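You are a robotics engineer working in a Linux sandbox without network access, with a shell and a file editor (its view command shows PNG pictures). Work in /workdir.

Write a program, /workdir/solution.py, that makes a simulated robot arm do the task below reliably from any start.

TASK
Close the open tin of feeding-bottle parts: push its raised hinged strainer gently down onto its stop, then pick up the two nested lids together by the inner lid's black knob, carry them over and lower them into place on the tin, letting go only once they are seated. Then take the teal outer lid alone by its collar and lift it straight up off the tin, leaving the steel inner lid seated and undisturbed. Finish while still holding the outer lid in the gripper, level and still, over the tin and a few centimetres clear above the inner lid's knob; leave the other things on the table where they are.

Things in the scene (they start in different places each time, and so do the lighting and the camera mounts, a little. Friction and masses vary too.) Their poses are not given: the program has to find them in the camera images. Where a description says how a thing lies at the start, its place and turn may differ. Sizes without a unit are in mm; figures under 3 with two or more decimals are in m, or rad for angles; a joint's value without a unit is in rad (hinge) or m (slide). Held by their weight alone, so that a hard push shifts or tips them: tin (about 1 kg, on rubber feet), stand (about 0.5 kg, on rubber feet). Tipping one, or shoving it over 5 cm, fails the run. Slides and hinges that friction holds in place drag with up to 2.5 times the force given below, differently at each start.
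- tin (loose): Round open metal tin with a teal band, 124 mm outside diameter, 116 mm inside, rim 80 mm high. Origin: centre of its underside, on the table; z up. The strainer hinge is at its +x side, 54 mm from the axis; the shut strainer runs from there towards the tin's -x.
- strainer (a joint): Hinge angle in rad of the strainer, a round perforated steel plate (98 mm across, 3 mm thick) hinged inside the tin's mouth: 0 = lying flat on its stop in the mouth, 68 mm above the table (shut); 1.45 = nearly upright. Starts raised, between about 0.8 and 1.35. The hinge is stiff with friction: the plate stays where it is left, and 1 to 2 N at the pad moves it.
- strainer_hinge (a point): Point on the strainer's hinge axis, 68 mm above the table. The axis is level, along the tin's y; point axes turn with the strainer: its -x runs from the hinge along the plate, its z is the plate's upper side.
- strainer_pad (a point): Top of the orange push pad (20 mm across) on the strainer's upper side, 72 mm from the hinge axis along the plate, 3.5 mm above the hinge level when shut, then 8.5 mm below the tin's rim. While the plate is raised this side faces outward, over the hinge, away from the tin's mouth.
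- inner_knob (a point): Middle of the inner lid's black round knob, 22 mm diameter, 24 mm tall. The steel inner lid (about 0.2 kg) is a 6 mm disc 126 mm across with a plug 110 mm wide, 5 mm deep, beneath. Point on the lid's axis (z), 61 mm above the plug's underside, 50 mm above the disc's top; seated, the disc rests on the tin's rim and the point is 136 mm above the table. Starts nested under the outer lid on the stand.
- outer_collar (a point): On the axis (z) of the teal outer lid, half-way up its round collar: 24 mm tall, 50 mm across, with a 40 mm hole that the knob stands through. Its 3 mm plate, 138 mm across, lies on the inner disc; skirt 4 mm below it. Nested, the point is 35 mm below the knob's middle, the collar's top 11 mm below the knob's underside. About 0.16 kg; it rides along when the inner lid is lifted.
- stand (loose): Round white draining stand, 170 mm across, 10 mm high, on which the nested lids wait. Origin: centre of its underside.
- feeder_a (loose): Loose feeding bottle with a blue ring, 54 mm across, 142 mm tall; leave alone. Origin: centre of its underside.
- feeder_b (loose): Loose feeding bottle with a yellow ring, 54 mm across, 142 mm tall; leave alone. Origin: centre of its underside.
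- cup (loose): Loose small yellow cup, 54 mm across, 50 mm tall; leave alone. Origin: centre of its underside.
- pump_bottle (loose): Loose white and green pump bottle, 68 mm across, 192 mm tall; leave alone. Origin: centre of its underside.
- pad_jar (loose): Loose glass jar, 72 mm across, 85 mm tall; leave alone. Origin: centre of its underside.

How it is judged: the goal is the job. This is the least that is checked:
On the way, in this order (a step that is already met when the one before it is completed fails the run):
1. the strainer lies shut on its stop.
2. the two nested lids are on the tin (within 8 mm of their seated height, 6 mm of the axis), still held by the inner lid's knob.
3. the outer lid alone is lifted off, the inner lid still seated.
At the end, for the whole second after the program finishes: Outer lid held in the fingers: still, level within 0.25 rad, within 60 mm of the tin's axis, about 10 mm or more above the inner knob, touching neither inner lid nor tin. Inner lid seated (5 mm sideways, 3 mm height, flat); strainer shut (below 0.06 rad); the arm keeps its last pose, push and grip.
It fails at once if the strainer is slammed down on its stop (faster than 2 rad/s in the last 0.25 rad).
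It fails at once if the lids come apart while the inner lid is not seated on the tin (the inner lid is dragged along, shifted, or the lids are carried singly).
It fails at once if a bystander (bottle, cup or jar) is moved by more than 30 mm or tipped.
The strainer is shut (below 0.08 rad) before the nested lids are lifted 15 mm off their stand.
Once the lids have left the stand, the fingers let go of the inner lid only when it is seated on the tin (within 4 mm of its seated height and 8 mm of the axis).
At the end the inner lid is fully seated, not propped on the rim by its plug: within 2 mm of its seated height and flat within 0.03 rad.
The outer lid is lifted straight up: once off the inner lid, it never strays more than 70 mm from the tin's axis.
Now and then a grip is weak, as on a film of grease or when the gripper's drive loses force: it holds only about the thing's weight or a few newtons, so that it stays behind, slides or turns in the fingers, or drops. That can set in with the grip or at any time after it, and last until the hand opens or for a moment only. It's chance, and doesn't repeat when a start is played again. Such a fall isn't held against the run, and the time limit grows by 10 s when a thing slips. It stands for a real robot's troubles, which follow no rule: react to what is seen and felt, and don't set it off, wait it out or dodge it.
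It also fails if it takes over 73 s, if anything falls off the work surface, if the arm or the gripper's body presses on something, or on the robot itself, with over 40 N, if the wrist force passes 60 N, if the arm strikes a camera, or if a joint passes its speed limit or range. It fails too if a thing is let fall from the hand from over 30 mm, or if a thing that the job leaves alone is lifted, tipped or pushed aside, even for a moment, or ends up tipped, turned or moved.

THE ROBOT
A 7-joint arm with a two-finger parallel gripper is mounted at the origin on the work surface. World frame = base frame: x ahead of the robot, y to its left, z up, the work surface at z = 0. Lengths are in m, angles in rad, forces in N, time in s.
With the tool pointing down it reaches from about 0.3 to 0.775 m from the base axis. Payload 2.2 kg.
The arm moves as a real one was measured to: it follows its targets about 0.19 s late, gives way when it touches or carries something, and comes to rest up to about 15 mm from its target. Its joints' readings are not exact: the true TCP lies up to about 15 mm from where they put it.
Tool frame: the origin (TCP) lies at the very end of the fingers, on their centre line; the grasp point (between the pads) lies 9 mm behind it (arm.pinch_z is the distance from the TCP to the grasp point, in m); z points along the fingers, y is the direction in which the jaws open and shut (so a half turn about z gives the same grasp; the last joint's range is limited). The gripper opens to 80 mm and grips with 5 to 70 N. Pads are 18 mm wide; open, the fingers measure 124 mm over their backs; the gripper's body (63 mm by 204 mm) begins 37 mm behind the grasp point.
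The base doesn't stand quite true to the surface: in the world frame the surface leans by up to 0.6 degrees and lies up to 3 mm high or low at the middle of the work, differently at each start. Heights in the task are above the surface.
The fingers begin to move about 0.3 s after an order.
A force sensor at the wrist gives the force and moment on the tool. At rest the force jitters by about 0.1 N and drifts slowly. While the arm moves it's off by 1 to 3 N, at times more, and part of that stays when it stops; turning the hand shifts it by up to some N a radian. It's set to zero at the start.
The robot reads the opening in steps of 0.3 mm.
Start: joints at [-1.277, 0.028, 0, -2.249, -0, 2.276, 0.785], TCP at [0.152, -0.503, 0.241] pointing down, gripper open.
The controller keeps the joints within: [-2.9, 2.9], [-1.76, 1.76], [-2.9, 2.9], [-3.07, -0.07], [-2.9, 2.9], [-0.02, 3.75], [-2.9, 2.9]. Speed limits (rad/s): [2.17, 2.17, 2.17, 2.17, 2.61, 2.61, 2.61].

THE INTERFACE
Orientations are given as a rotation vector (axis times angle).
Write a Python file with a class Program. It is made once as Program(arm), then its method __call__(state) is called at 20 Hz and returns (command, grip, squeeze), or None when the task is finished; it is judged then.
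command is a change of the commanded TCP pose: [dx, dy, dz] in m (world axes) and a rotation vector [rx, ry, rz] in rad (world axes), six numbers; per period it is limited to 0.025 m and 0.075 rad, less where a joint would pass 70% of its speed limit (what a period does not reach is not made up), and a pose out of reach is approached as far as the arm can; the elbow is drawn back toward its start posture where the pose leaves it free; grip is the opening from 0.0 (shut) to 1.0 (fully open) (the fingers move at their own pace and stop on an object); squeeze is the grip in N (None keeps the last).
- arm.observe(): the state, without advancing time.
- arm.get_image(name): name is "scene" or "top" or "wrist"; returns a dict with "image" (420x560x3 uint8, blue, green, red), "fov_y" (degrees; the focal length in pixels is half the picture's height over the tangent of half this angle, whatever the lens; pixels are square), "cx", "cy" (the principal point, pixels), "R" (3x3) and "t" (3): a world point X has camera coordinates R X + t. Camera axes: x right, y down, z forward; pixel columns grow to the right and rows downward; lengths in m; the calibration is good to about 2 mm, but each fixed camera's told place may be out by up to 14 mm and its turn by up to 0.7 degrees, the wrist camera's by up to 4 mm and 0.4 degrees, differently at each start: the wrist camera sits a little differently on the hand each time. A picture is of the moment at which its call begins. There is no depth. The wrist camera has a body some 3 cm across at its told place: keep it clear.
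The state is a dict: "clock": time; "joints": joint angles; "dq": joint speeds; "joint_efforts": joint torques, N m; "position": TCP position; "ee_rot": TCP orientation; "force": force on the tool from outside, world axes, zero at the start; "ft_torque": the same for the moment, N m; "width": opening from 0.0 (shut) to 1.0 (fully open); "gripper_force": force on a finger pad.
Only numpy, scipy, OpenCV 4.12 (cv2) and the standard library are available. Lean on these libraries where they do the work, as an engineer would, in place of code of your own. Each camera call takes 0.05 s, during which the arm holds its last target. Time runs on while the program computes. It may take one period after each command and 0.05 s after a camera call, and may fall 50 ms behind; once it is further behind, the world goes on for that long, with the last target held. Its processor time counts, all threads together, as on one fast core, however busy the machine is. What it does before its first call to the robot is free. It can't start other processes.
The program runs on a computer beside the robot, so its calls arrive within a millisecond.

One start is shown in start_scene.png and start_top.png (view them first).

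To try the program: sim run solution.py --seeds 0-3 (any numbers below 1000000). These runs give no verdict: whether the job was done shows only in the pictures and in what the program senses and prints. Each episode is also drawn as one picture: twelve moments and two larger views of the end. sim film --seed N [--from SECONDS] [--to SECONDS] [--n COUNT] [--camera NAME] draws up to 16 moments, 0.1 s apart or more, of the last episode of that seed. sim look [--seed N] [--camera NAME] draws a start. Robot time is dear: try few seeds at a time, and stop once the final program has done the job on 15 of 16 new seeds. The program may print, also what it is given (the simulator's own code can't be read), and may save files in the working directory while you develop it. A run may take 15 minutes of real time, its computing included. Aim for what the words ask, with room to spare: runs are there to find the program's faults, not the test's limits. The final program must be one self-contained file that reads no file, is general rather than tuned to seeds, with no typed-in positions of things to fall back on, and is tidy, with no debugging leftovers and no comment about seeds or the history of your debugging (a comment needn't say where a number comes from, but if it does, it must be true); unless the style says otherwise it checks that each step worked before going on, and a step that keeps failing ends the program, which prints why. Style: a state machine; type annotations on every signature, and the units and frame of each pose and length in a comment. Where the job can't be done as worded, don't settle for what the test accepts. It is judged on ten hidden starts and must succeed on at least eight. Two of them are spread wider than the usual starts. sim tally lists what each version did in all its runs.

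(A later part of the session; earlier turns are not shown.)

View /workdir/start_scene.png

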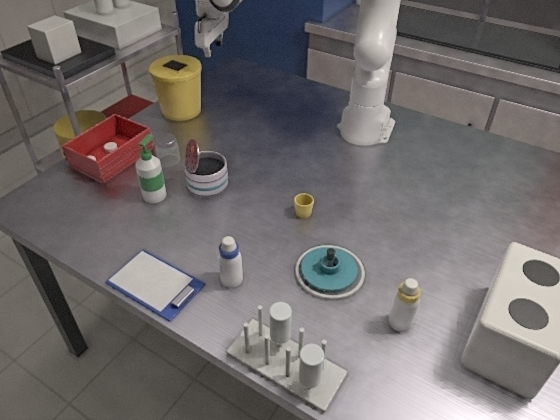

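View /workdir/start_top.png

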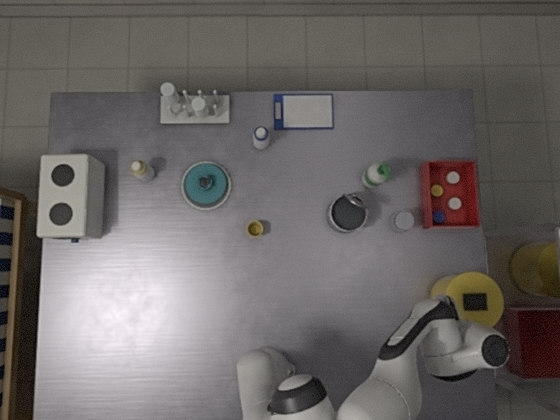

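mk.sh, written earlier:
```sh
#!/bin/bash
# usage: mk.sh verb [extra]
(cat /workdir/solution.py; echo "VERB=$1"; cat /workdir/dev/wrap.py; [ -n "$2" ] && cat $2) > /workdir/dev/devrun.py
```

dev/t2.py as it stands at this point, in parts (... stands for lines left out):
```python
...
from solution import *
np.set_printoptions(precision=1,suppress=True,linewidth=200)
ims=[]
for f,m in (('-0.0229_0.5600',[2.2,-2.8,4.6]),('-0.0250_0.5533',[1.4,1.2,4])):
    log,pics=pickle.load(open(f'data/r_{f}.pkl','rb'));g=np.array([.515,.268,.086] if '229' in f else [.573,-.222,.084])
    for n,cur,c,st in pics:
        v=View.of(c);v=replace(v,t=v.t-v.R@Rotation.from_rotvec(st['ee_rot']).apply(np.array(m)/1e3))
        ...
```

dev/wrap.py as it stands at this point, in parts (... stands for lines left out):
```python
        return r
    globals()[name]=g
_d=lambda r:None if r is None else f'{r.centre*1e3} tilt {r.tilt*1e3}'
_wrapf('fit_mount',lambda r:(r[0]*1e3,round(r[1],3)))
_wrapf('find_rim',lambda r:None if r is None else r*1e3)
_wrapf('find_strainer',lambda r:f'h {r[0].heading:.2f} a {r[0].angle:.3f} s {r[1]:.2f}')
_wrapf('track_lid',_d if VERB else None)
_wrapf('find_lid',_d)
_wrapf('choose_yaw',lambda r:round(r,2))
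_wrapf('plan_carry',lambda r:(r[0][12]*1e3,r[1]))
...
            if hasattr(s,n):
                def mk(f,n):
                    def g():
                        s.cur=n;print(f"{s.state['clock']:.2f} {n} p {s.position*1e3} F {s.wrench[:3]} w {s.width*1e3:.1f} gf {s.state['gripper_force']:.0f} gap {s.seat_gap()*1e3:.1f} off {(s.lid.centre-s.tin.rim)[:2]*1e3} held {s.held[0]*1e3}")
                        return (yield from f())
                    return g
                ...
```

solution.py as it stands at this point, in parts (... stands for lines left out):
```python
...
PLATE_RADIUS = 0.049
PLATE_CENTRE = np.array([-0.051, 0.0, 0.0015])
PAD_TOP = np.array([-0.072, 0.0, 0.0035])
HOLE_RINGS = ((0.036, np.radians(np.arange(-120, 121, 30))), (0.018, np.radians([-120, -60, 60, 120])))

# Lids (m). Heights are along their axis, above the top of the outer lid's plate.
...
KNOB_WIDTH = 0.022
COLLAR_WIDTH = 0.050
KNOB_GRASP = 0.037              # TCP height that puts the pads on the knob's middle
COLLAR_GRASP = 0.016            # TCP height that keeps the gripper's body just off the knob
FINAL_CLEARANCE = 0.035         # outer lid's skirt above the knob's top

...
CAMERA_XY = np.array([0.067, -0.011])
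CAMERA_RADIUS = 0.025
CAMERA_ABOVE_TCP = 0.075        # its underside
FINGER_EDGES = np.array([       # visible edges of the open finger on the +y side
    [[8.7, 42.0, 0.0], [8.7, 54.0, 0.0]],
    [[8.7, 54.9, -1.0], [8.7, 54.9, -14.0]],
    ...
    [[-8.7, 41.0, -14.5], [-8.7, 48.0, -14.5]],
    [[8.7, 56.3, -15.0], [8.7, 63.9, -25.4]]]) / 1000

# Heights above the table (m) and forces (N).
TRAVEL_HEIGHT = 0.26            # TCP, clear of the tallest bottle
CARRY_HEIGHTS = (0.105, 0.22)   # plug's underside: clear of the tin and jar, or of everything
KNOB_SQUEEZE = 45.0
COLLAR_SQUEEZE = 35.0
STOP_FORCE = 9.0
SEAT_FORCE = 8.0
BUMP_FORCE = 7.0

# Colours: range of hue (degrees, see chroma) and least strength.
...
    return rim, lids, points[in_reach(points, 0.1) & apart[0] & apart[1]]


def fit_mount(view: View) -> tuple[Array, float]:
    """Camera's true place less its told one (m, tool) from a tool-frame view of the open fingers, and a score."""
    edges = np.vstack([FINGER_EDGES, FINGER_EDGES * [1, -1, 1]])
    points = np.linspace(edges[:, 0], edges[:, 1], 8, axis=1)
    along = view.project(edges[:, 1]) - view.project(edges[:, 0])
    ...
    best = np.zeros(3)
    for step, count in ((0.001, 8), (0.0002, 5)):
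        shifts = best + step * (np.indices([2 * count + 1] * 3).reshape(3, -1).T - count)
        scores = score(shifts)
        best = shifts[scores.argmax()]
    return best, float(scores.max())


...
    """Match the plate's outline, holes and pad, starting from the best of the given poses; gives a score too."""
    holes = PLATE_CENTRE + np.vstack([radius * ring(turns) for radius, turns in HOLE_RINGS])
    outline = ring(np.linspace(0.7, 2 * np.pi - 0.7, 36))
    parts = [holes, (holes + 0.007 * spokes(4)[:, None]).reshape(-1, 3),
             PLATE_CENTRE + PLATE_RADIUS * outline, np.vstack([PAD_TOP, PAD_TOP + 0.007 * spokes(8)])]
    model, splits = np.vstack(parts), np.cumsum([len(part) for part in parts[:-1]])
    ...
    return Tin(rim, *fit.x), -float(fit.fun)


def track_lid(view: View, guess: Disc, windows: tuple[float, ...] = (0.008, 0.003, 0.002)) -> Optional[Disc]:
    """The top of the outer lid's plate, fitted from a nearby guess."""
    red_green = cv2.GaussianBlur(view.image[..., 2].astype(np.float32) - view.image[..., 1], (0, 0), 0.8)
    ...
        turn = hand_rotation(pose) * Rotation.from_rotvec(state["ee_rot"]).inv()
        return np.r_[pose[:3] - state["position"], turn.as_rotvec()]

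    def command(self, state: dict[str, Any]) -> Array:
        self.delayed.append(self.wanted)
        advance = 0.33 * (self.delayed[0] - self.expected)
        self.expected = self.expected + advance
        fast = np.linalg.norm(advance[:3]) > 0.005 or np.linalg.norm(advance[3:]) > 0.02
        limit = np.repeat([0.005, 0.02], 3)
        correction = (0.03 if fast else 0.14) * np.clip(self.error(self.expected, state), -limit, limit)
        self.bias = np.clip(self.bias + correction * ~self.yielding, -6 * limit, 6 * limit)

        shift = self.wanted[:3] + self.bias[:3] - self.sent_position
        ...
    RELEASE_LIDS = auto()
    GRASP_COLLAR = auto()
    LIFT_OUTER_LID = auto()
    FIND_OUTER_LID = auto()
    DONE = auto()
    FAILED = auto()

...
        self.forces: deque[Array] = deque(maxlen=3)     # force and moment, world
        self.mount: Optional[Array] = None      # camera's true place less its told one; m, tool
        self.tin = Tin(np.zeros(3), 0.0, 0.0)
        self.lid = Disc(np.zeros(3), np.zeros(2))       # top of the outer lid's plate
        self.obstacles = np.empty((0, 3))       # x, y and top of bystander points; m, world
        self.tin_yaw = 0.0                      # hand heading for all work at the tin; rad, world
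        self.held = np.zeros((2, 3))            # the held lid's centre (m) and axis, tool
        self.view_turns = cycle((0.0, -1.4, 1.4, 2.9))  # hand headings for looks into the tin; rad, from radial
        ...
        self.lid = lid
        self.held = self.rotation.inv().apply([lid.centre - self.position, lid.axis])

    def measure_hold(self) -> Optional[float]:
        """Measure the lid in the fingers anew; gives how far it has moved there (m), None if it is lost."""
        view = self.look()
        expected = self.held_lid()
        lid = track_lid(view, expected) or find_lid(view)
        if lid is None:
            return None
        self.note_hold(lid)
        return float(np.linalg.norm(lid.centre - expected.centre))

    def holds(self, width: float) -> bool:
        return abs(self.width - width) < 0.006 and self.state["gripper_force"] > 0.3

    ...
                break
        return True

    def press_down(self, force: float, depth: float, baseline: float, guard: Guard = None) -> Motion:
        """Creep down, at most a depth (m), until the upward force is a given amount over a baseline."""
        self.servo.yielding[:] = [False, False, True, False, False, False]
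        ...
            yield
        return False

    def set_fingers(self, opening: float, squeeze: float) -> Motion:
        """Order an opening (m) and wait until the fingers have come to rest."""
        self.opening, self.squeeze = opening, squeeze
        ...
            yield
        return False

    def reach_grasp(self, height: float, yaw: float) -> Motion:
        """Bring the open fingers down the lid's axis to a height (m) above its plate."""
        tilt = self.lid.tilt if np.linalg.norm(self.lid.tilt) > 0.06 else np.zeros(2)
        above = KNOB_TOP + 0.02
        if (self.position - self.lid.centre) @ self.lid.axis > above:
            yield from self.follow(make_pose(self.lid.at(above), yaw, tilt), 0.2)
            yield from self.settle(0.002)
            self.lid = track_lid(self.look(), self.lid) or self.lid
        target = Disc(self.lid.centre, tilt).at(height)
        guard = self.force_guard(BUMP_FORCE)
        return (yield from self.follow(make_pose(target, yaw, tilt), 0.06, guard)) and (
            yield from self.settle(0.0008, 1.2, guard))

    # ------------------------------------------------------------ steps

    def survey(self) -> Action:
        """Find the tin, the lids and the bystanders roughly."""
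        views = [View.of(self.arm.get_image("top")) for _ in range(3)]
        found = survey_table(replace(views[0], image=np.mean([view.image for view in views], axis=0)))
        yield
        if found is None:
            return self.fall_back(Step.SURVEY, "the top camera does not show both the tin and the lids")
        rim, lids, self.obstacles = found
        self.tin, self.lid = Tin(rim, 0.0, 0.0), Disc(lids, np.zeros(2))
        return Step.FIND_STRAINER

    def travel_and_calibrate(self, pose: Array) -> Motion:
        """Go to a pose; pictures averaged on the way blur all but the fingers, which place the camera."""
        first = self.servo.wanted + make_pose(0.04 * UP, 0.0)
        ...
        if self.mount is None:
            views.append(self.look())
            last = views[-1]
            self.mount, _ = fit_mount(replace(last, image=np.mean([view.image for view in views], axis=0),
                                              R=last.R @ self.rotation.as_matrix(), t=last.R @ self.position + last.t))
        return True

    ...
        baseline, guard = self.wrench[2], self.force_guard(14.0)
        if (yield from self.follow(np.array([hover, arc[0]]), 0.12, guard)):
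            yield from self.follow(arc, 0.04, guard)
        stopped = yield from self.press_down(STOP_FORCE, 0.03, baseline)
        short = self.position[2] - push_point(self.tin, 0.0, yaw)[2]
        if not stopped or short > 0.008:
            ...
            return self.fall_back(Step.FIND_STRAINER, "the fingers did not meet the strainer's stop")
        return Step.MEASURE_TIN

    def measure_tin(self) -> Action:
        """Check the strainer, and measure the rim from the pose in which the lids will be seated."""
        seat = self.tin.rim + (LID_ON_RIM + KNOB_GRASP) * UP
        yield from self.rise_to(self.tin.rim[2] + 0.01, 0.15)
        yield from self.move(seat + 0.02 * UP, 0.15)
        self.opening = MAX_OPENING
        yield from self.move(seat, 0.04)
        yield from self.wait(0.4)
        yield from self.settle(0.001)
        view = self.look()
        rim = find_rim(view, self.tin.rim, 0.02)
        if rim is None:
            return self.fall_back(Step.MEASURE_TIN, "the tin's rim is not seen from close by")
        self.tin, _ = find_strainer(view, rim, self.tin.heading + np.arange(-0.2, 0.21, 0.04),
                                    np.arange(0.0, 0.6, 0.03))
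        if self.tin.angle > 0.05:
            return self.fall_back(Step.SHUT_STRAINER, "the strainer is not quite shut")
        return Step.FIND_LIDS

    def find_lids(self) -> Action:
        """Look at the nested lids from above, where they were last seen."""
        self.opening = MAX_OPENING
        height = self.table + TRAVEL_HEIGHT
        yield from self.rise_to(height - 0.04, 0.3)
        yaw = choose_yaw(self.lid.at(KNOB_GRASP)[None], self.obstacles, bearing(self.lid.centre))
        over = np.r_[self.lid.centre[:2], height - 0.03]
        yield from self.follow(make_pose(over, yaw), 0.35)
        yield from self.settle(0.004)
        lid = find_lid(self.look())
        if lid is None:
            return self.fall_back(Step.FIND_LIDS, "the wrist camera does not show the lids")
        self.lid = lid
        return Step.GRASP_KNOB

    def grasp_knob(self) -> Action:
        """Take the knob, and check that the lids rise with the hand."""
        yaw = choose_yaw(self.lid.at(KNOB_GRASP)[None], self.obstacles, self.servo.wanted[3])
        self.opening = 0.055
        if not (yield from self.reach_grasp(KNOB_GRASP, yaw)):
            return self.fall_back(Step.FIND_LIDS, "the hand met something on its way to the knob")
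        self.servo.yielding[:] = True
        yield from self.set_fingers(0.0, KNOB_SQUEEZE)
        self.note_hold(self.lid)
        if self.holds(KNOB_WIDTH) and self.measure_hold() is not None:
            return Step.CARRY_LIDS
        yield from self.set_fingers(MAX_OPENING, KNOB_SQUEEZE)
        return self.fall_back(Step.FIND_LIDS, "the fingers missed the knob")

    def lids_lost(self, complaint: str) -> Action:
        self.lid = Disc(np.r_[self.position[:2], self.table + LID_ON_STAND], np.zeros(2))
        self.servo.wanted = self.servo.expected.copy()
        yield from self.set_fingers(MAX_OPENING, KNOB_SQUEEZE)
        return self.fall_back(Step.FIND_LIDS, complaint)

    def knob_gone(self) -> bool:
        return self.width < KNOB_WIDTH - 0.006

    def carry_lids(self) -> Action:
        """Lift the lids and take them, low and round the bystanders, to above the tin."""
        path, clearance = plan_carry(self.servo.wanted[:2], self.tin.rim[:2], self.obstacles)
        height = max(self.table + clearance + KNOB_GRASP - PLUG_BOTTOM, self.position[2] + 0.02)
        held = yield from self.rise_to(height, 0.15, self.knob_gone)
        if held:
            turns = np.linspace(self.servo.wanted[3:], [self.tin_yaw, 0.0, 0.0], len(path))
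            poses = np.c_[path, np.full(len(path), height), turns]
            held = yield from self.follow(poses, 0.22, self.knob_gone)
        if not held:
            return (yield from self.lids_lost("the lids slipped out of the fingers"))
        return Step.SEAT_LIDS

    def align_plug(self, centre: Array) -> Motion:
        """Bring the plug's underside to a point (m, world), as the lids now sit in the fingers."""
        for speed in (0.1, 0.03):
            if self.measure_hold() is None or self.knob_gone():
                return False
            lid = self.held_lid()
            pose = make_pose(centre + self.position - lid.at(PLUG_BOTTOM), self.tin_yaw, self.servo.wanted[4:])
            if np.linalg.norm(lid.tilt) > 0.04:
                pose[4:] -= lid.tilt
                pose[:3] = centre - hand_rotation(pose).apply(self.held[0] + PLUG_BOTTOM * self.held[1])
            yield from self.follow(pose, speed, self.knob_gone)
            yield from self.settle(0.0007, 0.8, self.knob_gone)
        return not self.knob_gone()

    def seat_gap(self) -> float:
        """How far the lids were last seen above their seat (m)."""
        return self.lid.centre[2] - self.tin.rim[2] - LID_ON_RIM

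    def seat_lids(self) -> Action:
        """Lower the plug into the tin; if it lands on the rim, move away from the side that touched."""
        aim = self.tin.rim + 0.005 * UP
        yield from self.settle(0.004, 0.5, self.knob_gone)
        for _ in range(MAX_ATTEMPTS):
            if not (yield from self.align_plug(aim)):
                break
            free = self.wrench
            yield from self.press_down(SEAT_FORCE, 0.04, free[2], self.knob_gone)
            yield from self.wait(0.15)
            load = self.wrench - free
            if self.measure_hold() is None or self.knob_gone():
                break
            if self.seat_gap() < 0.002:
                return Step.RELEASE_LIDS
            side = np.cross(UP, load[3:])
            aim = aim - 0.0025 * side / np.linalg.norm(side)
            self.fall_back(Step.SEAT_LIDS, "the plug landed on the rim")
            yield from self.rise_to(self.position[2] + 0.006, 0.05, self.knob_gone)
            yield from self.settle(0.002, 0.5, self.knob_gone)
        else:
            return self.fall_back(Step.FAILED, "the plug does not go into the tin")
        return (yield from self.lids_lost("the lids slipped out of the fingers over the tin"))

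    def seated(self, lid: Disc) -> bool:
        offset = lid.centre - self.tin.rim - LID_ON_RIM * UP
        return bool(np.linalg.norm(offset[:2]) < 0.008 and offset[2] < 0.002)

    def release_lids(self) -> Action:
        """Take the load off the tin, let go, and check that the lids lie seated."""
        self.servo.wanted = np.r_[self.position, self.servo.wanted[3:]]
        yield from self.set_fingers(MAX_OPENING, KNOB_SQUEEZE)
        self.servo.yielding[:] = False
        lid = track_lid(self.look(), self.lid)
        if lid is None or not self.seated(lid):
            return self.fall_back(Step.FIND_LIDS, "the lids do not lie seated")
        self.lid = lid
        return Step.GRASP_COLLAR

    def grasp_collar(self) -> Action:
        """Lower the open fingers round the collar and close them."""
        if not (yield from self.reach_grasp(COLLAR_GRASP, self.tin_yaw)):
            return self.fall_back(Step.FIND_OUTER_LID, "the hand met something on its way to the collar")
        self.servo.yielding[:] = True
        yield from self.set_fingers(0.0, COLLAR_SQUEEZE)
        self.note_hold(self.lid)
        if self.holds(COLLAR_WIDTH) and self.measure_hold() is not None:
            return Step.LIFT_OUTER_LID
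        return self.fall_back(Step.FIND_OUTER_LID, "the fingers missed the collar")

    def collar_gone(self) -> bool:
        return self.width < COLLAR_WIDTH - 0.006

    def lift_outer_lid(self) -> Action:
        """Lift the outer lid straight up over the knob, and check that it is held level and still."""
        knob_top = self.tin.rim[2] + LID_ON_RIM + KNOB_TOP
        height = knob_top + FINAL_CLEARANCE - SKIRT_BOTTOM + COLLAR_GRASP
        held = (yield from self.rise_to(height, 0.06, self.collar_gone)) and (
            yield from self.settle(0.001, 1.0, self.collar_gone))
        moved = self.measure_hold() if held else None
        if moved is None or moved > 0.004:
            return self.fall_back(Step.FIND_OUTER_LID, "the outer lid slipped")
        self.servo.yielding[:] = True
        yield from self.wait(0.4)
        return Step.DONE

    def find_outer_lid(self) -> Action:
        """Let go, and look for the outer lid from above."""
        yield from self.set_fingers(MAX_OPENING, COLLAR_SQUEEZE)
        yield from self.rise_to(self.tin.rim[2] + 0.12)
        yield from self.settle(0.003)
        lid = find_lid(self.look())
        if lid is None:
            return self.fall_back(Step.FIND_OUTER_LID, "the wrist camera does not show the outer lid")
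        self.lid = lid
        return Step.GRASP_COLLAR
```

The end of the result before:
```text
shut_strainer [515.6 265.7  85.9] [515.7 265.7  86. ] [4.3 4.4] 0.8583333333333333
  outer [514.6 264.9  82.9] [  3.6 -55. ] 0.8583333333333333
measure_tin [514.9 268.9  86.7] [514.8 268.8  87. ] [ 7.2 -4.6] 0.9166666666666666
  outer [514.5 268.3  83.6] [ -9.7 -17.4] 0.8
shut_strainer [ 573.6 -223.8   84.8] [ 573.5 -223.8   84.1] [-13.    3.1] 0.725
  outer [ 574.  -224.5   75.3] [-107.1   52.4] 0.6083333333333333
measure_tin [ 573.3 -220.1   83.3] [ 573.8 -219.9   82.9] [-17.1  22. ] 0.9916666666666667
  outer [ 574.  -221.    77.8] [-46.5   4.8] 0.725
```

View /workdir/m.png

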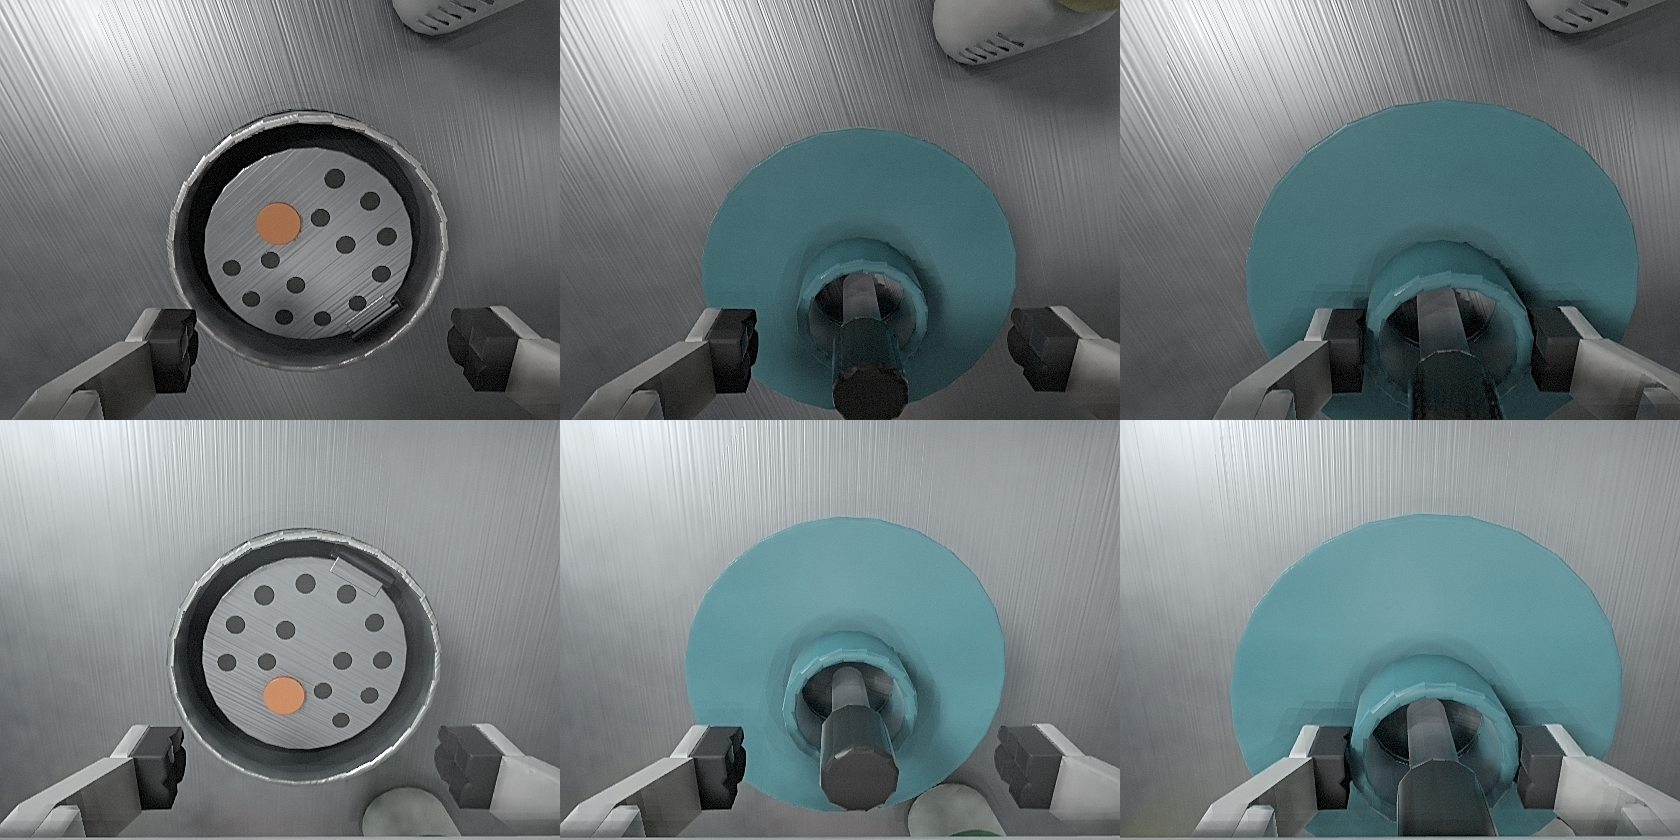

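```bash
cd /workdir; cat > dev/t3.py <<'E'
import sys,pickle,glob,time;sys.path.insert(0,'.')
from solution import *
np.set_printoptions(precision=2,suppress=True,linewidth=200)
holes = PLATE_CENTRE + np.vstack([radius * ring(turns) for radius, turns in HOLE_RINGS])
for f,m,h in (('-0.0229_0.5600',[2.2,-2.8,4.6],-1.18),('-0.0250_0.5533',[1.4,1.2,4],1.09)):
    log,pics=pickle.load(open(f'data/r_{f}.pkl','rb'));g=np.array([.515,.268,.086] if '229' in f else [.573,-.222,.084])
    for n,cur,c,st in pics:
        v=View.of(c);v=replace(v,t=v.t-v.R@Rotation.from_rotvec(st['ee_rot']).apply(np.array(m)/1e3))
        if cur=='measure_tin':
            r=find_rim(v,g,.02);T=Tin(r,h,0.);B=v.brightness();px=[]
            for p in T.plate_to_world(holes):
                for it in range(2):
                    pts=p+spokes(24)[:,None]*np.linspace(.002,.0065,25)[:,None]
                    k=np.gradient(v.sample(B,pts),axis=1).argmax(1);e=pts[np.arange(24),k];p=p+2*(e.mean(0)-p)
                px.append(v.project(p))
            px=np.array(px)
            def res(x):
                return (v.project(r+x[:3]+Rotation.from_rotvec(x[3:]).apply(T.plate_to_world(holes)-r))-px).ravel()
            R=least_squares(res,np.zeros(6),loss='cauchy',x_scale='jac');print(r*1e3,R.x*1e3,R.fun)
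E
python3 dev/t3.py
```

```text
[514.91 268.9   86.74] [ -0.49   2.66   3.78  -9.77 -13.9   32.01] [ 0.02 -0.13  0.24 -0.15  0.11 -0.05 -0.02 -0.06  0.04 -0.06 -0.15 -0.01 -0.1   0.07 -0.12  0.14 -0.16  0.13 -0.92  0.22 -0.2   0.86  1.13 -0.09  0.4  -0.87]
[ 573.26 -220.11   83.28] [ -0.38   0.59   3.32 -25.5    7.8   -1.72] [-0.09 -0.15 -0.14 -0.06 -0.12 -0.1   0.02  0.01 -0.01  0.08 -0.01  0.2   0.16  0.11  0.04 -0.01  0.15 -0.02  0.43  0.55  1.02 -0.   -0.42 -0.78 -0.98  0.01]
```

```bash
cd /workdir; python3 - <<'E'
s=open('solution.py').read()
def rep(a,b,n=1):
    global s
    assert s.count(a)>=1,a
    s=s.replace(a,b)
def between(a,b,new):
    global s
    i=s.index(a);j=s.index(b,i) if b else len(s)
    s=s[:i]+new+s[j:]
rep("HOLE_RINGS = ((0.036, np.radians(np.arange(-120, 121, 30))), (0.018, np.radians([-120, -60, 60, 120])))",
"""HOLES = PLATE_CENTRE + np.array([
    [radius * np.cos(turn), radius * np.sin(turn), 0.0]
    for radius, turns in ((0.0372, range(-120, 121, 30)), (0.018, (-120, -60, 60, 120))) for turn in np.radians(turns)])""")
rep("""    holes = PLATE_CENTRE + np.vstack([radius * ring(turns) for radius, turns in HOLE_RINGS])
""","")
rep("[holes, (holes + 0.007","[HOLES, (HOLES + 0.007")
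between("FINGER_EDGES = ","\n# Heights above","""FINGER_EDGES = np.array([       # ends of visible edges of the open finger on the +y side
    [[8.7, 42.0, -2.8], [8.7, 54.0, -2.8]],
    [[8.7, 54.9, -3.8], [8.7, 54.9, -16.8]],
    [[8.7, 49.8, -3.8], [8.7, 49.8, -16.8]],
    [[7.5, 49.0, -17.3], [-7.5, 49.0, -17.3]],
    [[-8.7, 41.0, -17.3], [-8.7, 48.0, -17.3]],
    [[8.7, 56.3, -17.8], [8.7, 63.9, -28.2]]]) / 1000
""")
rep("def track_lid(",'''def rim_from_holes(view: View, tin: Tin) -> Optional[Disc]:
    """The rim's pose from the shut strainer's holes, which show more sharply than the shiny rim does."""
    model = replace(tin, angle=0.0).plate_to_world(HOLES)
    brightness, holes = view.brightness(), tin.plate_to_world(HOLES)
    rays = spokes(24)[:, None] * np.linspace(0.002, 0.0065, 25)[:, None]
    for hole in holes:
        for _ in range(3):
            edge = np.nan_to_num(np.gradient(view.sample(brightness, hole + rays), axis=1)).argmax(axis=1)
            hole += 1.6 * rays[np.arange(len(rays)), edge].mean(axis=0)

    def misfit(x: Array) -> Array:
        return (view.project(x[:3] + Rotation.from_rotvec(x[3:]).apply(model - tin.rim)) - view.project(holes)).ravel()

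    fit = least_squares(misfit, np.r_[tin.rim, np.zeros(3)], loss="cauchy", f_scale=0.5, x_scale="jac")
    if np.median(np.abs(fit.fun)) > 0.5 or np.linalg.norm(fit.x[:3] - tin.rim) > 0.006:
        return None
    return Disc(fit.x[:3], fit.x[3:5])


def track_lid(''')
rep("def fit_mount(view: View) -> tuple[Array, float]:","def fit_mount(view: View) -> Array:")
rep(", and a score.\"\"\"\n    edges",".\"\"\"\n    edges")
rep("""        scores = score(shifts)
        best = shifts[scores.argmax()]
    return best, float(scores.max())""","""        best = shifts[score(shifts).argmax()]
    return best""")
rep("self.mount, _ = fit_mount(replace(last, image=np.mean([view.image for view in views], axis=0),\n                                              R=","self.mount = fit_mount(replace(last, image=np.mean([view.image for view in views], axis=0),\n                                           R=")
rep("STOP_FORCE = 9.0\nSEAT_FORCE = 8.0\nBUMP_FORCE = 7.0","STOP_FORCE = 7.5\nSEAT_FORCE = 7.0\nBUMP_FORCE = 6.0")
rep("COLLAR_GRASP = 0.016 ","COLLAR_GRASP = 0.0155")
rep('''    def command(self, state''','''    def rebase(self, position: Array, keep_push: bool) -> None:
        """Want the TCP at a position (m, world) from now on, with the command as it is or with no push left in it."""
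        self.bias = self.bias + np.r_[self.wanted[:3] - position, np.zeros(3)] if keep_push else np.zeros(6)
        self.wanted = self.expected = np.r_[position, self.wanted[3:]]
        self.delayed.extend([self.wanted] * 3)

    def command(self, state''')
rep("""        correction = (0.03 if fast else 0.14) * np.clip(self.error(self.expected, state), -limit, limit)
        self.bias = np.clip(self.bias + correction * ~self.yielding, -6 * limit, 6 * limit)""",
"""        correction = (0.03 if fast else 0.15) * np.clip(self.error(self.expected, state), -limit, limit)
        self.bias = np.clip(self.bias + correction * ~self.yielding, -7 * limit, 7 * limit)""")
rep("np.repeat([0.005, 0.02], 3)","np.repeat([0.006, 0.02], 3)")
rep("    FIND_OUTER_LID = auto()\n","    PUT_BACK_OUTER_LID = auto()\n    FIND_OUTER_LID = auto()\n")
rep("        self.lid = Disc(np.zeros(3), np.zeros(2))       # top of the outer lid's plate\n","        self.lid = Disc(np.zeros(3), np.zeros(2))       # top of the outer lid's plate\n        self.seat = self.lid                            # the same with the lids seated\n")
between("    def measure_hold(","    def holds(",'''    def measure_hold(self) -> Optional[float]:
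        """Measure the lid in the fingers anew; gives how far its edge has moved there (m), None if it is not seen."""
        view = self.look()
        expected = self.held_lid()
        lid = track_lid(view, expected) or find_lid(view)
        self.note_hold(lid or expected)
        if lid is None:
            return None
        return float(np.linalg.norm(lid.centre - expected.centre) + LID_RADIUS * np.linalg.norm(lid.tilt - expected.tilt))

''')
between("    def press_down(","    def set_fingers(",'''    def descend(self, target: Disc, speed: float, guard: Guard = None) -> Motion:
        """Lower the TCP along a disc's axis to its centre, in one steady stroke.

        Joint friction throws the hand sideways whenever it turns back, so the height is not
        servoed: the stroke just slows down and ends as the target comes near.
        """
        servo, slant = self.servo, target.axis[:2] / target.axis[2]
        servo.yielding[:] = [False, False, True, False, False, False]
        floor = target.centre[2] - 0.025
        while (remaining := self.position[2] - target.centre[2]) > 0.0012:
            if (guard and guard()) or servo.wanted[2] < floor:
                servo.rebase(self.position, keep_push=False)
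                return False
            sideways = np.clip(target.centre[:2] + slant * remaining - servo.wanted[:2], -0.002, 0.002)
            astray = np.linalg.norm(servo.wanted[:2] - self.position[:2]) > 0.0012 + 0.2 * remaining
            rate = np.clip(1.7 * remaining, 0.007, speed) * (0.5 if astray else 1.0)
            servo.wanted = servo.wanted + make_pose(np.r_[sideways, -rate * PERIOD], 0.0)
            yield
        servo.rebase(np.r_[target.centre[:2], self.position[2]], keep_push=True)
        return True

    def press_down(self, force: float, baseline: float, guard: Guard = None) -> Motion:
        """Creep down until the upward force is a given amount (N) over a baseline."""
        self.servo.yielding[:] = [False, False, True, False, False, False]
        for _ in range(70):
            load = self.wrench[2] - baseline
            if load > force or (guard and guard()):
                return load > force
            self.servo.yielding[:] |= load > 0.5 * force
            self.servo.wanted = self.servo.wanted - make_pose(0.014 * PERIOD * UP, 0.0)
            yield
        return False

''')
between("    def reach_grasp(","    # ------------------------------------------------------------ steps",'''    def reach_grasp(self, height: float, yaw: float) -> Motion:
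        """Bring the open fingers down the lid's axis to a height (m) above its plate."""
        above = KNOB_TOP + 0.02
        if (self.position - self.lid.centre) @ self.lid.axis > above:
            yield from self.follow(make_pose(self.lid.at(above + 0.008), yaw, self.lid.tilt), 0.22)
            yield from self.wait(0.4)
            self.lid = track_lid(self.look(), self.lid) or self.lid
        self.servo.wanted = np.r_[self.servo.wanted[:4], self.lid.tilt]
        return (yield from self.descend(Disc(self.lid.at(height), self.lid.tilt), 0.04, self.force_guard(BUMP_FORCE)))

    def pose_for(self, lid: Disc) -> Array:
        """Hand pose that puts the held lid at a pose."""
        pose = np.r_[np.zeros(3), self.servo.wanted[3:]]
        for _ in range(3):
            pose[4:] += lid.tilt - np.cross(UP, hand_rotation(pose).apply(self.held[1]))[:2]
        pose[:3] = lid.centre - hand_rotation(pose).apply(self.held[0])
        return pose

    def lower_lid(self, lid: Disc, speed: float, guard: Guard) -> Motion:
        """Line the held lid up over a pose and lower it there."""
        pose = self.pose_for(lid)
        if np.linalg.norm((pose - self.servo.wanted)[[0, 1, 4, 5]] * [10, 10, 1, 1]) > 0.08:
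            yield from self.follow(np.r_[pose[:2], self.servo.wanted[2], pose[3:]], 0.08, guard)
        self.servo.wanted = np.r_[self.servo.wanted[:3], pose[3:]]
        return (yield from self.descend(Disc(pose[:3], np.zeros(2)), speed, guard))

''')
rep("stopped = yield from self.press_down(STOP_FORCE, 0.03, baseline)","stopped = yield from self.press_down(STOP_FORCE, baseline)\n        self.servo.rebase(self.position, keep_push=False)")
between("    def measure_tin(",None,'''    def measure_tin(self) -> Action:
        """Check the strainer, and measure the tin from the pose in which the lids will be seated."""
        seating = self.tin.rim + (LID_ON_RIM + KNOB_GRASP) * UP
        yield from self.rise_to(self.tin.rim[2] + 0.005, 0.15)
        yield from self.move(seating + 0.02 * UP, 0.15)
        self.opening = MAX_OPENING
        yield from self.wait(0.3)
        yield from self.descend(Disc(seating, np.zeros(2)), 0.04)
        view = self.look()
        rim = find_rim(view, self.tin.rim, 0.02)
        if rim is None:
            return self.fall_back(Step.MEASURE_TIN, "the tin's rim is not seen from close by")
        self.tin, _ = find_strainer(view, rim, self.tin.heading + np.arange(-0.2, 0.21, 0.04),
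                                    np.arange(0.0, 0.6, 0.03))
        if self.tin.angle > 0.05:
            return self.fall_back(Step.SHUT_STRAINER, "the strainer is not quite shut")
        mouth = rim_from_holes(view, self.tin) or Disc(rim, np.zeros(2))
        self.seat = Disc(mouth.at(LID_ON_RIM), mouth.tilt)
        return Step.FIND_LIDS

    def find_lids(self) -> Action:
        """Look at the nested lids from above, where they were last seen."""
        self.opening = MAX_OPENING
        height = self.table + TRAVEL_HEIGHT - 0.03
        yield from self.rise_to(height - 0.01, 0.3)
        yaw = choose_yaw(self.lid.at(KNOB_GRASP)[None], self.obstacles, self.tin_yaw)
        yield from self.follow(make_pose(np.r_[self.lid.centre[:2], height], yaw), 0.35)
        yield from self.wait(0.35)
        lid = find_lid(self.look())
        if lid is None:
            yield from self.rise_to(height + 0.14, 0.3)
            yield from self.wait(0.35)
            lid = find_lid(self.look())
        if lid is None:
            return self.fall_back(Step.FIND_LIDS, "the wrist camera does not show the lids")
        self.lid = lid
        return Step.GRASP_KNOB

    def grasp_knob(self) -> Action:
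        """Take the knob between the pads."""
        yaw = choose_yaw(self.lid.at(KNOB_GRASP)[None], self.obstacles, self.servo.wanted[3])
        self.opening = 0.05
        if not (yield from self.reach_grasp(KNOB_GRASP, yaw)):
            return self.fall_back(Step.FIND_LIDS, "the hand met something on its way to the knob")
        self.servo.yielding[:] = True
        self.note_hold(self.lid)
        yield from self.set_fingers(0.0, KNOB_SQUEEZE)
        if not self.holds(KNOB_WIDTH):
            yield from self.set_fingers(MAX_OPENING, KNOB_SQUEEZE)
            return self.fall_back(Step.FIND_LIDS, "the fingers missed the knob")
        self.measure_hold()
        return Step.CARRY_LIDS

    def knob_gone(self) -> bool:
        """True if the fingers have shut past the knob, or the lids were last seen out of their reach."""
        return bool(self.width < KNOB_WIDTH - 0.008 or np.linalg.norm(self.held[0]) > KNOB_TOP + 0.01)

    def lids_lost(self) -> Step:
        self.lid = Disc(np.r_[self.position[:2], self.table + LID_ON_STAND], np.zeros(2))
        return self.fall_back(Step.FIND_LIDS, "the lids slipped out of the fingers")

    def carry_lids(self) -> Action:
        """Lift the lids and take them, low and round the bystanders, to above the tin."""
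        path, clearance = plan_carry(self.servo.wanted[:2], self.seat.centre[:2], self.obstacles)
        height = max(self.table + clearance + KNOB_GRASP - PLUG_BOTTOM, self.position[2] + 0.03)
        if not ((yield from self.rise_to(height, 0.15, self.knob_gone)) and (yield from self.wait(0.15, self.knob_gone))):
            return self.lids_lost()
        self.measure_hold()
        height += max(0.0, self.held[0, 2] - KNOB_GRASP)
        turns = np.linspace(self.servo.wanted[3:], np.r_[self.tin_yaw, self.seat.tilt], len(path))
        poses = np.c_[path, np.full(len(path), height), turns]
        if not ((yield from self.follow(poses, 0.22, self.knob_gone)) and (yield from self.wait(0.3, self.knob_gone))):
            return self.lids_lost()
        return Step.SEAT_LIDS

    def seated(self, lid: Disc) -> bool:
        offset = lid.centre - self.seat.centre
        return bool(np.linalg.norm(offset[:2]) < 0.007 and offset[2] < 0.0018
                    and np.linalg.norm(lid.tilt - self.seat.tilt) < 0.035)

    def seat_lids(self) -> Action:
        """Lower the plug into the tin; if it lands on the rim, move away from the side that touched."""
        aim = self.seat.centre
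        for _ in range(MAX_ATTEMPTS):
            free, bumped = self.wrench, self.force_guard(BUMP_FORCE)
            for height in (0.014, 0.007):       # above the seat: the plug would meet the rim at 0.005
                self.measure_hold()
                yield from self.lower_lid(Disc(aim + height * UP, self.seat.tilt), 0.03,
                                          lambda: self.knob_gone() or bumped())
            free = free if bumped() else self.wrench
            yield from self.press_down(SEAT_FORCE, free[2], self.knob_gone)
            moment = (self.wrench - free)[3:]
            self.measure_hold()
            if self.knob_gone():
                return self.lids_lost()
            if self.seated(self.lid):
                return Step.RELEASE_LIDS
            self.fall_back(Step.SEAT_LIDS, "the plug landed on the rim")
            touched_side = np.cross(UP, moment)
            aim = aim - 0.003 * touched_side / np.linalg.norm(touched_side)
            self.servo.rebase(self.position, keep_push=False)
            yield from self.rise_to(self.position[2] + 0.022, 0.08, self.knob_gone)
            yield from self.wait(0.5, self.knob_gone)
        return self.fall_back(Step.FAILED, "the plug does not go into the tin")

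    def release_lids(self) -> Action:
        """Stop pressing, let go, and check that the lids lie seated."""
        self.servo.rebase(self.position, keep_push=False)
        self.servo.yielding[:] = True
        yield from self.set_fingers(MAX_OPENING, KNOB_SQUEEZE)
        lid = track_lid(self.look(), self.lid)
        if lid is not None and not self.seated(lid):
            return self.fall_back(Step.FIND_LIDS, "the lids do not lie seated")
        self.lid = self.seat = lid or self.lid
        return Step.GRASP_COLLAR

    def grasp_collar(self) -> Action:
        """Lower the open fingers round the collar and close them."""
        on_tin = np.linalg.norm((self.lid.centre - self.seat.centre)[:2]) < 0.02
        yaw = self.tin_yaw if on_tin else choose_yaw(self.lid.at(COLLAR_GRASP)[None], self.obstacles, self.tin_yaw)
        if not (yield from self.reach_grasp(COLLAR_GRASP, yaw)):
            return self.fall_back(Step.FIND_OUTER_LID, "the hand met something on its way to the collar")
        self.servo.yielding[:] = True
        self.note_hold(self.lid)
        yield from self.set_fingers(0.0, COLLAR_SQUEEZE)
        if not self.holds(COLLAR_WIDTH):
            return self.fall_back(Step.FIND_OUTER_LID, "the fingers missed the collar")
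        self.measure_hold()
        return Step.LIFT_OUTER_LID

    def collar_gone(self) -> bool:
        """True if the fingers have shut past the collar, or the lid was last seen out of their reach."""
        return bool(self.width < COLLAR_WIDTH - 0.008 or np.linalg.norm(self.held[0]) > 0.04)

    def lift_outer_lid(self) -> Action:
        """Lift the outer lid straight up over the knob, and check that it is held level and still."""
        clear = Disc(self.seat.centre + (KNOB_TOP + FINAL_CLEARANCE - SKIRT_BOTTOM) * UP, self.seat.tilt)
        end = self.pose_for(clear)
        corner = self.servo.wanted.copy()
        if np.linalg.norm(end[:2] - corner[:2]) < 0.02:     # round the knob: centre on it once off the inner lid
            poses = [corner + make_pose(0.01 * UP, 0.0), np.r_[end[:2], corner[2] + 0.03, end[3:]], end]
        else:
            poses = [np.r_[corner[:2], max(end[2], corner[2]), corner[3:]], end]
        self.servo.yielding[:] = False
        if (yield from self.follow(np.array(poses), 0.06, self.collar_gone)):
            yield from self.settle(0.003, 1.0, self.collar_gone)
        self.servo.yielding[:] = True
        self.measure_hold()
        yield from self.wait(0.5, self.collar_gone)
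        creep = self.measure_hold()
        if self.collar_gone():
            return self.fall_back(Step.FIND_OUTER_LID, "the outer lid slipped out of the fingers")
        if (creep or 0.0) > 0.0015 or self.held[0, 2] > COLLAR_GRASP + 0.004 or np.linalg.norm(self.lid.tilt) > 0.12:
            return self.fall_back(Step.PUT_BACK_OUTER_LID, "the outer lid is sliding in the fingers")
        return Step.DONE

    def put_back_outer_lid(self) -> Action:
        """Lower the outer lid over the knob again, for a new grip."""
        bumped = self.force_guard(BUMP_FORCE)
        yield from self.lower_lid(self.seat, 0.07, lambda: self.collar_gone() or bumped())
        return Step.FIND_OUTER_LID

    def find_outer_lid(self) -> Action:
        """Let go, and look for the outer lid from above, from higher up at each attempt."""
        yield from self.set_fingers(MAX_OPENING, COLLAR_SQUEEZE)
        height = self.seat.centre[2] + 0.06 + 0.06 * self.attempts[Step.FIND_OUTER_LID]
        yield from self.rise_to(height)
        yield from self.wait(0.4)
        lid = find_lid(self.look())
        if lid is None:
            return self.fall_back(Step.FIND_OUTER_LID, "the wrist camera does not show the outer lid")
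        self.lid = lid
        return Step.GRASP_COLLAR
''')
open('solution.py','w').write(s)
w=open('dev/wrap.py').read()
w=w.replace("lambda r:(r[0]*1e3,round(r[1],3))","lambda r:r*1e3").replace("_wrapf('find_lid',_d)","_wrapf('find_lid',_d);_wrapf('rim_from_holes',_d)")
w=w.replace("gap {s.seat_gap()*1e3:.1f} off {(s.lid.centre-s.tin.rim)[:2]*1e3}","off {(s.lid.centre-s.seat.centre)*1e3} {(s.lid.tilt-s.seat.tilt)*1e3}")
open('dev/wrap.py','w').write(w)
E
cat > dev/x_touch.py <<'E'
# experiment: find the height at which the body meets the knob
class Program(Program):
    def grasp_collar(s):
        yield from s.reach_grasp(0.020,s.tin_yaw)
        f=s.wrench[2]
        yield from s.press_down(3.,f)
        s.note_hold(s.lid);s.measure_hold();print('TOUCH held',s.held[0]*1e3,s.wrench[2]-f)
        s.servo.rebase(s.position,False)
        yield from s.rise_to(s.position[2]+.02);yield from s.wait(.5)
        return (yield from super().grasp_collar())
E
dev/mk.sh 1 dev/x_touch.py; sim run dev/devrun.py --seeds 2-4
```

```text
seed 2: ran (38.32 s, 0.07 s of it while the program computed)
  peaks (forces smoothed over 0.04 s; joint_speed as a share of its limit): {'wrist_N': 8.91, 'joint_speed': 0.46}
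  printed:
    0.00 survey p [ 152.2 -502.9  242. ] F [0. 0. 0.] w 80.0 gf 0 off [0. 0. 0.] [0. 0.] held [0. 0. 0.]
    0.27 find_strainer p [ 152.2 -502.9  242. ] F [ 0.  -0.   0.1] w 80.0 gf 0 off [ 578.4 -213.9   24. ] [0. 0.] held [0. 0. 0.]
         fit_mount [84ms] [ 2.8 -1.8  0.4]
         find_rim [32ms] [423.   75.8  82.7]
         find_strainer [72ms] h -0.98 a 1.287 s 1.56
         choose_yaw [40ms] -0.99
    3.62 shut_strainer p [448.1  92.4 259.2] F [0.1 0.2 0.2] w 80.0 gf 0 off [ 573.4 -229.1   26.7] [0. 0.] held [0. 0. 0.]
         find_rim [27ms] [421.7  77.9  82.8]
         find_strainer [22ms] h -0.98 a 1.274 s 2.61
    9.97 measure_tin p [413.4  89.   74.5] F [-4.1 -0.4  7.5] w 0.5 gf 4 off [ 573.4 -229.1   26.7] [0. 0.] held [0. 0. 0.]
         find_rim [20ms] [421.9  82.2  83.1]
         find_strainer [20ms] h -0.92 a 0.013 s 2.89
         rim_from_holes [15ms] [420.8  82.9  83.5] tilt [ -9.1 -12.7]
    12.92 find_lids p [421.1  77.9 129.9] F [-0.2 -0.   0.3] w 80.0 gf 0 off [ 152.7 -312.1  -65.8] [ 9.1 12.7] held [0. 0. 0.]
         choose_yaw [10ms] -0.58
         track_lid [16ms] [ 569.3 -231.2   25.4] tilt [-29.1   5.3]
         find_lid [72ms] [ 569.3 -231.2   25.4] tilt [-29.1   5.3]
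    15.57 grasp_knob p [ 574.2 -232.   230.8] F [-0.   0.   0.4] w 80.0 gf 0 off [ 148.6 -314.2  -67.1] [-20.  18.] held [0. 0. 0.]
         choose_yaw [12ms] -0.58
         track_lid [18ms] [ 571.2 -226.2   25.9] tilt [-19.7   4.1]
         track_lid [12ms] [ 571.1 -225.5   26.2] tilt [-18.4   3.6]
    19.92 carry_lids p [ 572.3 -225.6   62.7] F [-0.1  0.5  0.7] w 20.9 gf 45 off [ 150.4 -308.5  -66.4] [-9.3 16.3] held [-1.4 -0.2 36.5]
         plan_carry [32ms] (array([567.9, -36.2]), 0.105)
         track_lid [12ms] [ 576.5 -227.2  115.6] tilt [-19.9 -10.5]
    23.67 seat_lids p [413.6  82.6 162.5] F [-0.3 -0.  -3.5] w 20.9 gf 45 off [ 155.8 -310.2   23.1] [-10.8   2.2] held [-1.4 -0.1 36.6]
         track_lid [12ms] [412.8  82.9 126. ] tilt [-27.4   6.7]
         track_lid [12ms] [420.7  83.5 107.5] tilt [ -2.6 -11.7]
         track_lid [8ms] [422.4  83.7  91.6] tilt [-3.3 -5.7]
    27.37 release_lids p [423.   82.5 128.3] F [-1.6 -0.4  3.5] w 20.9 gf 45 off [ 1.7  0.6 -0.9] [5.7 7. ] held [-1.9  0.2 36.6]
         track_lid [20ms] [422.5  83.7  91.7] tilt [-3.9 -7.2]
    28.62 grasp_collar p [423.4  81.2 128.2] F [ 0.1 -0.2  0.1] w 80.0 gf 0 off [0. 0. 0.] [0. 0.] held [-1.9  0.2 36.6]
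         track_lid [12ms] [422.4  84.2  91.8] tilt [-3.  -8.1]
    TOUCH held [-1.   1.5 13.3] 3.2192017892448024
         track_lid [16ms] [421.8  83.8  91.8] tilt [-4.1 -7.8]
    34.22 lift_outer_lid p [421.5  84.1 107.4] F [-0.4 -0.1  0.5] w 49.0 gf 35 off [-0.8  0.2  0.1] [-0.2 -0.6] held [ 0.3  0.  15.7]
         track_lid [12ms] [422.9  83.4 195. ] tilt [ -5.5 -11.4]
         track_lid [8ms] [422.7  83.8 195. ] tilt [ -4. -10.]
    Done.
    tag 0.0105_0.5572 held [ 0.3  0.  15.7] tilt [ -4. -10.] F [-0.1 -0.1 -1.7]
seed 3: ran (39.05 s, 0.05 s of it while the program computed)
  peaks (forces smoothed over 0.04 s; joint_speed as a share of its limit): {'wrist_N': 8.98, 'joint_speed': 0.37}
  printed:
    0.00 survey p [ 152.2 -502.8  242. ] F [0. 0. 0.] w 80.0 gf 0 off [0. 0. 0.] [0. 0.] held [0. 0. 0.]
    0.25 find_strainer p [ 152.2 -502.8  242. ] F [-0.  -0.  -0.1] w 80.0 gf 0 off [ 503.4 -186.5   24. ] [0. 0.] held [0. 0. 0.]
         fit_mount [71ms] [-0.8 -1.6  2.4]
         find_rim [22ms] [452.7 229.6  79.4]
         find_strainer [61ms] h 0.20 a 0.893 s 2.70
         choose_yaw [48ms] 0.18
    3.90 shut_strainer p [462.8 234.3 258.4] F [-0.5 -0.  -0.4] w 80.0 gf 0 off [ 513.1 -182.9   23.4] [0. 0.] held [0. 0. 0.]
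         find_rim [26ms] [451.6 231.6  78.1]
         find_strainer [20ms] h 0.24 a 0.894 s 2.57
    9.25 measure_tin p [436.6 225.8  72.1] F [-2.3 -2.7  7.3] w 0.5 gf 4 off [ 513.1 -182.9   23.4] [0. 0.] held [0. 0. 0.]
         find_rim [32ms] [450.8 234.6  80.4]
         find_strainer [28ms] h 0.20 a 0.014 s 2.88
         rim_from_holes [16ms] [449.4 234.3  81.4] tilt [ -4.9 -26.1]
    12.15 find_lids p [452.  231.8 125.1] F [-0.5 -0.2 -0.3] w 80.0 gf 0 off [  64.  -417.2  -67. ] [ 4.9 26.1] held [0. 0. 0.]
         choose_yaw [10ms] -0.09
         track_lid [8ms] [ 507.7 -187.    23.9] tilt [-23.   -7.6]
         find_lid [44ms] [ 507.7 -187.    23.9] tilt [-23.   -7.6]
    15.00 grasp_knob p [ 507.9 -186.2  230. ] F [-0.6 -0.3 -0.5] w 80.0 gf 0 off [  58.5 -421.3  -66.4] [-18.1  18.5] held [0. 0. 0.]
         choose_yaw [8ms] -0.1
         track_lid [16ms] [ 509.3 -182.5   24.2] tilt [-16.9  -9.2]
         track_lid [8ms] [ 509.8 -182.3   24.3] tilt [-14.2  -9.8]
    19.30 carry_lids p [ 510.  -182.    60.8] F [-0.6  0.2  1.1] w 20.9 gf 45 off [  60.7 -416.7  -66.1] [-9.3 16.3] held [-0.5 -0.3 36.5]
         plan_carry [28ms] (array([578. ,  40.5]), 0.105)
         track_lid [12ms] [ 515.5 -183.8  112.9] tilt [-14.2 -24.6]
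    23.45 seat_lids p [447.  236.4 156.8] F [-0.5  0.2 -4.2] w 20.9 gf 45 off [  66.4 -418.1   22.6] [-9.3  1.6] held [-0.5 -0.2 36.5]
         track_lid [12ms] [446.7 235.9 120.3] tilt [-11.3  -6.2]
         track_lid [4ms] [449.8 234.5 105.2] tilt [ -7.  -27.4]
         track_lid [8ms] [451.5 235.3  89.7] tilt [ -5.6 -25.9]
    27.70 release_lids p [451.3 235.7 126.2] F [-1.8 -1.2  3.1] w 20.9 gf 45 off [ 2.4  1.  -0.6] [-0.7  0.2] held [-1.  -0.1 36.5]
         track_lid [12ms] [451.8 235.3  89.8] tilt [ -5.3 -25.2]
    28.95 grasp_collar p [452.7 233.6 126.3] F [-0.1 -0.2 -0.2] w 80.0 gf 0 off [0. 0. 0.] [0. 0.] held [-1.  -0.1 36.5]
         track_lid [8ms] [451.5 235.8  89.8] tilt [ -6.3 -23.6]
    TOUCH held [-1.2 -0.1 13.2] 3.218198510987461
         track_lid [8ms] [451.5 236.4  89.9] tilt [ -4.5 -23.8]
    34.95 lift_outer_lid p [451.2 236.5 104.6] F [-0.4  0.1 -0.1] w 48.5 gf 35 off [-0.3  1.1  0.1] [0.8 1.5] held [-0.1  0.  14.7]
         track_lid [8ms] [452.  235.5 193.1] tilt [ -3.7 -28.2]
         track_lid [16ms] [451.9 235.5 193.1] tilt [ -3.6 -27.2]
    Done.
    tag -0.0415_0.5348 held [-0.1  0.  14.7] tilt [ -3.6 -27.2] F [ 0.  -0.  -1.5]
seed 4: ran (39.67 s, 0.12 s of it while the program computed)
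  peaks (forces smoothed over 0.04 s; joint_speed as a share of its limit): {'wrist_N': 8.89, 'joint_speed': 0.48}
  printed:
    0.00 survey p [ 152.1 -502.9  242. ] F [0. 0. 0.] w 80.0 gf 0 off [0. 0. 0.] [0. 0.] held [0. 0. 0.]
    0.26 find_strainer p [ 152.1 -502.9  242. ] F [ 0. -0. -0.] w 80.0 gf 0 off [634.  133.3  24. ] [0. 0.] held [0. 0. 0.]
         fit_mount [85ms] [-1.  -1.8 -2.4]
         find_rim [50ms] [ 494.2 -311.8   89.5]
         find_strainer [76ms] h -1.00 a 1.300 s 1.79
         choose_yaw [56ms] 0.4
    2.86 shut_strainer p [ 501.1 -305.8  259.8] F [ 0.4 -0.1  0.1] w 80.0 gf 0 off [643.2 114.5  33.5] [0. 0.] held [0. 0. 0.]
         find_rim [28ms] [ 493.7 -310.1   89.3]
         find_strainer [26ms] h -0.97 a 1.286 s 1.02
    9.97 measure_tin p [ 487.8 -301.2   79.4] F [-1.9  1.1  7.5] w 0.5 gf 4 off [643.2 114.5  33.5] [0. 0.] held [0. 0. 0.]
         find_rim [20ms] [ 495.9 -306.4   89.8]
         find_strainer [16ms] h -1.03 a -0.008 s 2.83
         rim_from_holes [8ms] [ 495.3 -305.6   88.5] tilt [-24.7  10. ]
    12.87 find_lids p [ 494.6 -310.9  136.5] F [1.2 0.  0.2] w 80.0 gf 0 off [147.7 419.8 -63.9] [ 24.7 -10. ] held [0. 0. 0.]
         choose_yaw [9ms] -0.12
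         track_lid [12ms] [653.5 118.   29.5] tilt [-13.6 -13.3]
         find_lid [56ms] [653.5 118.   29.5] tilt [-13.6 -13.3]
    15.82 grasp_knob p [641.3 119.1 238.8] F [ 0.6 -0.1 -0. ] w 80.0 gf 0 off [158.1 423.3 -68. ] [ 11.1 -23.3] held [0. 0. 0.]
         choose_yaw [12ms] -0.17
         track_lid [24ms] [652.2 122.8  30.2] tilt [-23.   -9.1]
         track_lid [16ms] [651.6 123.8  30.7] tilt [-23.1  -5.8]
    20.32 carry_lids p [652.3 124.1  66.9] F [0.4 0.  0.8] w 20.9 gf 45 off [156.2 429.1 -66.8] [  1.7 -15.7] held [-1.1 -0.4 36.2]
         plan_carry [32ms] (array([554.8, -84. ]), 0.105)
         track_lid [12ms] [657.9 124.4 121.5] tilt [-19.4 -25. ]
    24.37 seat_lids p [ 484.  -306.4  168.7] F [ 0.9 -0.5 -4.3] w 20.9 gf 45 off [162.5 429.7  24. ] [  5.4 -35. ] held [-1.1 -0.4 36.5]
         track_lid [12ms] [ 482.2 -307.1  132.3] tilt [-25.2  16.8]
         track_lid [8ms] [ 497.3 -305.1  112.6] tilt [-18.4   7. ]
         track_lid [12ms] [ 495.8 -305.7   96.9] tilt [-29.6  10. ]
    28.47 release_lids p [ 497.5 -304.9  133.2] F [-0.1  0.7  3.1] w 20.9 gf 45 off [ 0.4 -0.4 -0.6] [-4.8 -0. ] held [-1.4 -0.7 36.3]
         track_lid [8ms] [ 496.2 -305.9   96.8] tilt [-29.3  12.3]
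    29.72 grasp_collar p [ 498.8 -303.1  133.1] F [ 0.9 -0.  -0.1] w 80.0 gf 0 off [0. 0. 0.] [0. 0.] held [-1.4 -0.7 36.3]
         track_lid [12ms] [ 496.5 -305.2   96.9] tilt [-25.9  13.4]
    TOUCH held [ 0.4 -0.9 13.3] 3.220795770490723
         track_lid [20ms] [ 496.2 -304.4   96.9] tilt [-27.6  12.2]
    35.57 lift_outer_lid p [ 496.3 -304.5  112. ] F [ 1.  -0.1 -0. ] w 48.3 gf 35 off [0.  1.5 0.1] [ 1.7 -0.1] held [ 0.3 -0.5 15.1]
         track_lid [16ms] [ 496.4 -306.   199.9] tilt [-30.5   4. ]
         track_lid [16ms] [ 496.2 -306.1  200. ] tilt [-30.5   5.2]
    Done.
    tag -0.0080_0.5685 held [ 0.2 -0.5 15.1] tilt [-30.5   5.2] F [ 1.1 -0.2 -1.9]
seed 2 drawn, picture: /workdir/pics/film_9_2.png
seed 3 drawn, picture: /workdir/pics/film_9_3.png
seed 4 drawn, picture: /workdir/pics/film_9_4.png
3 run
```

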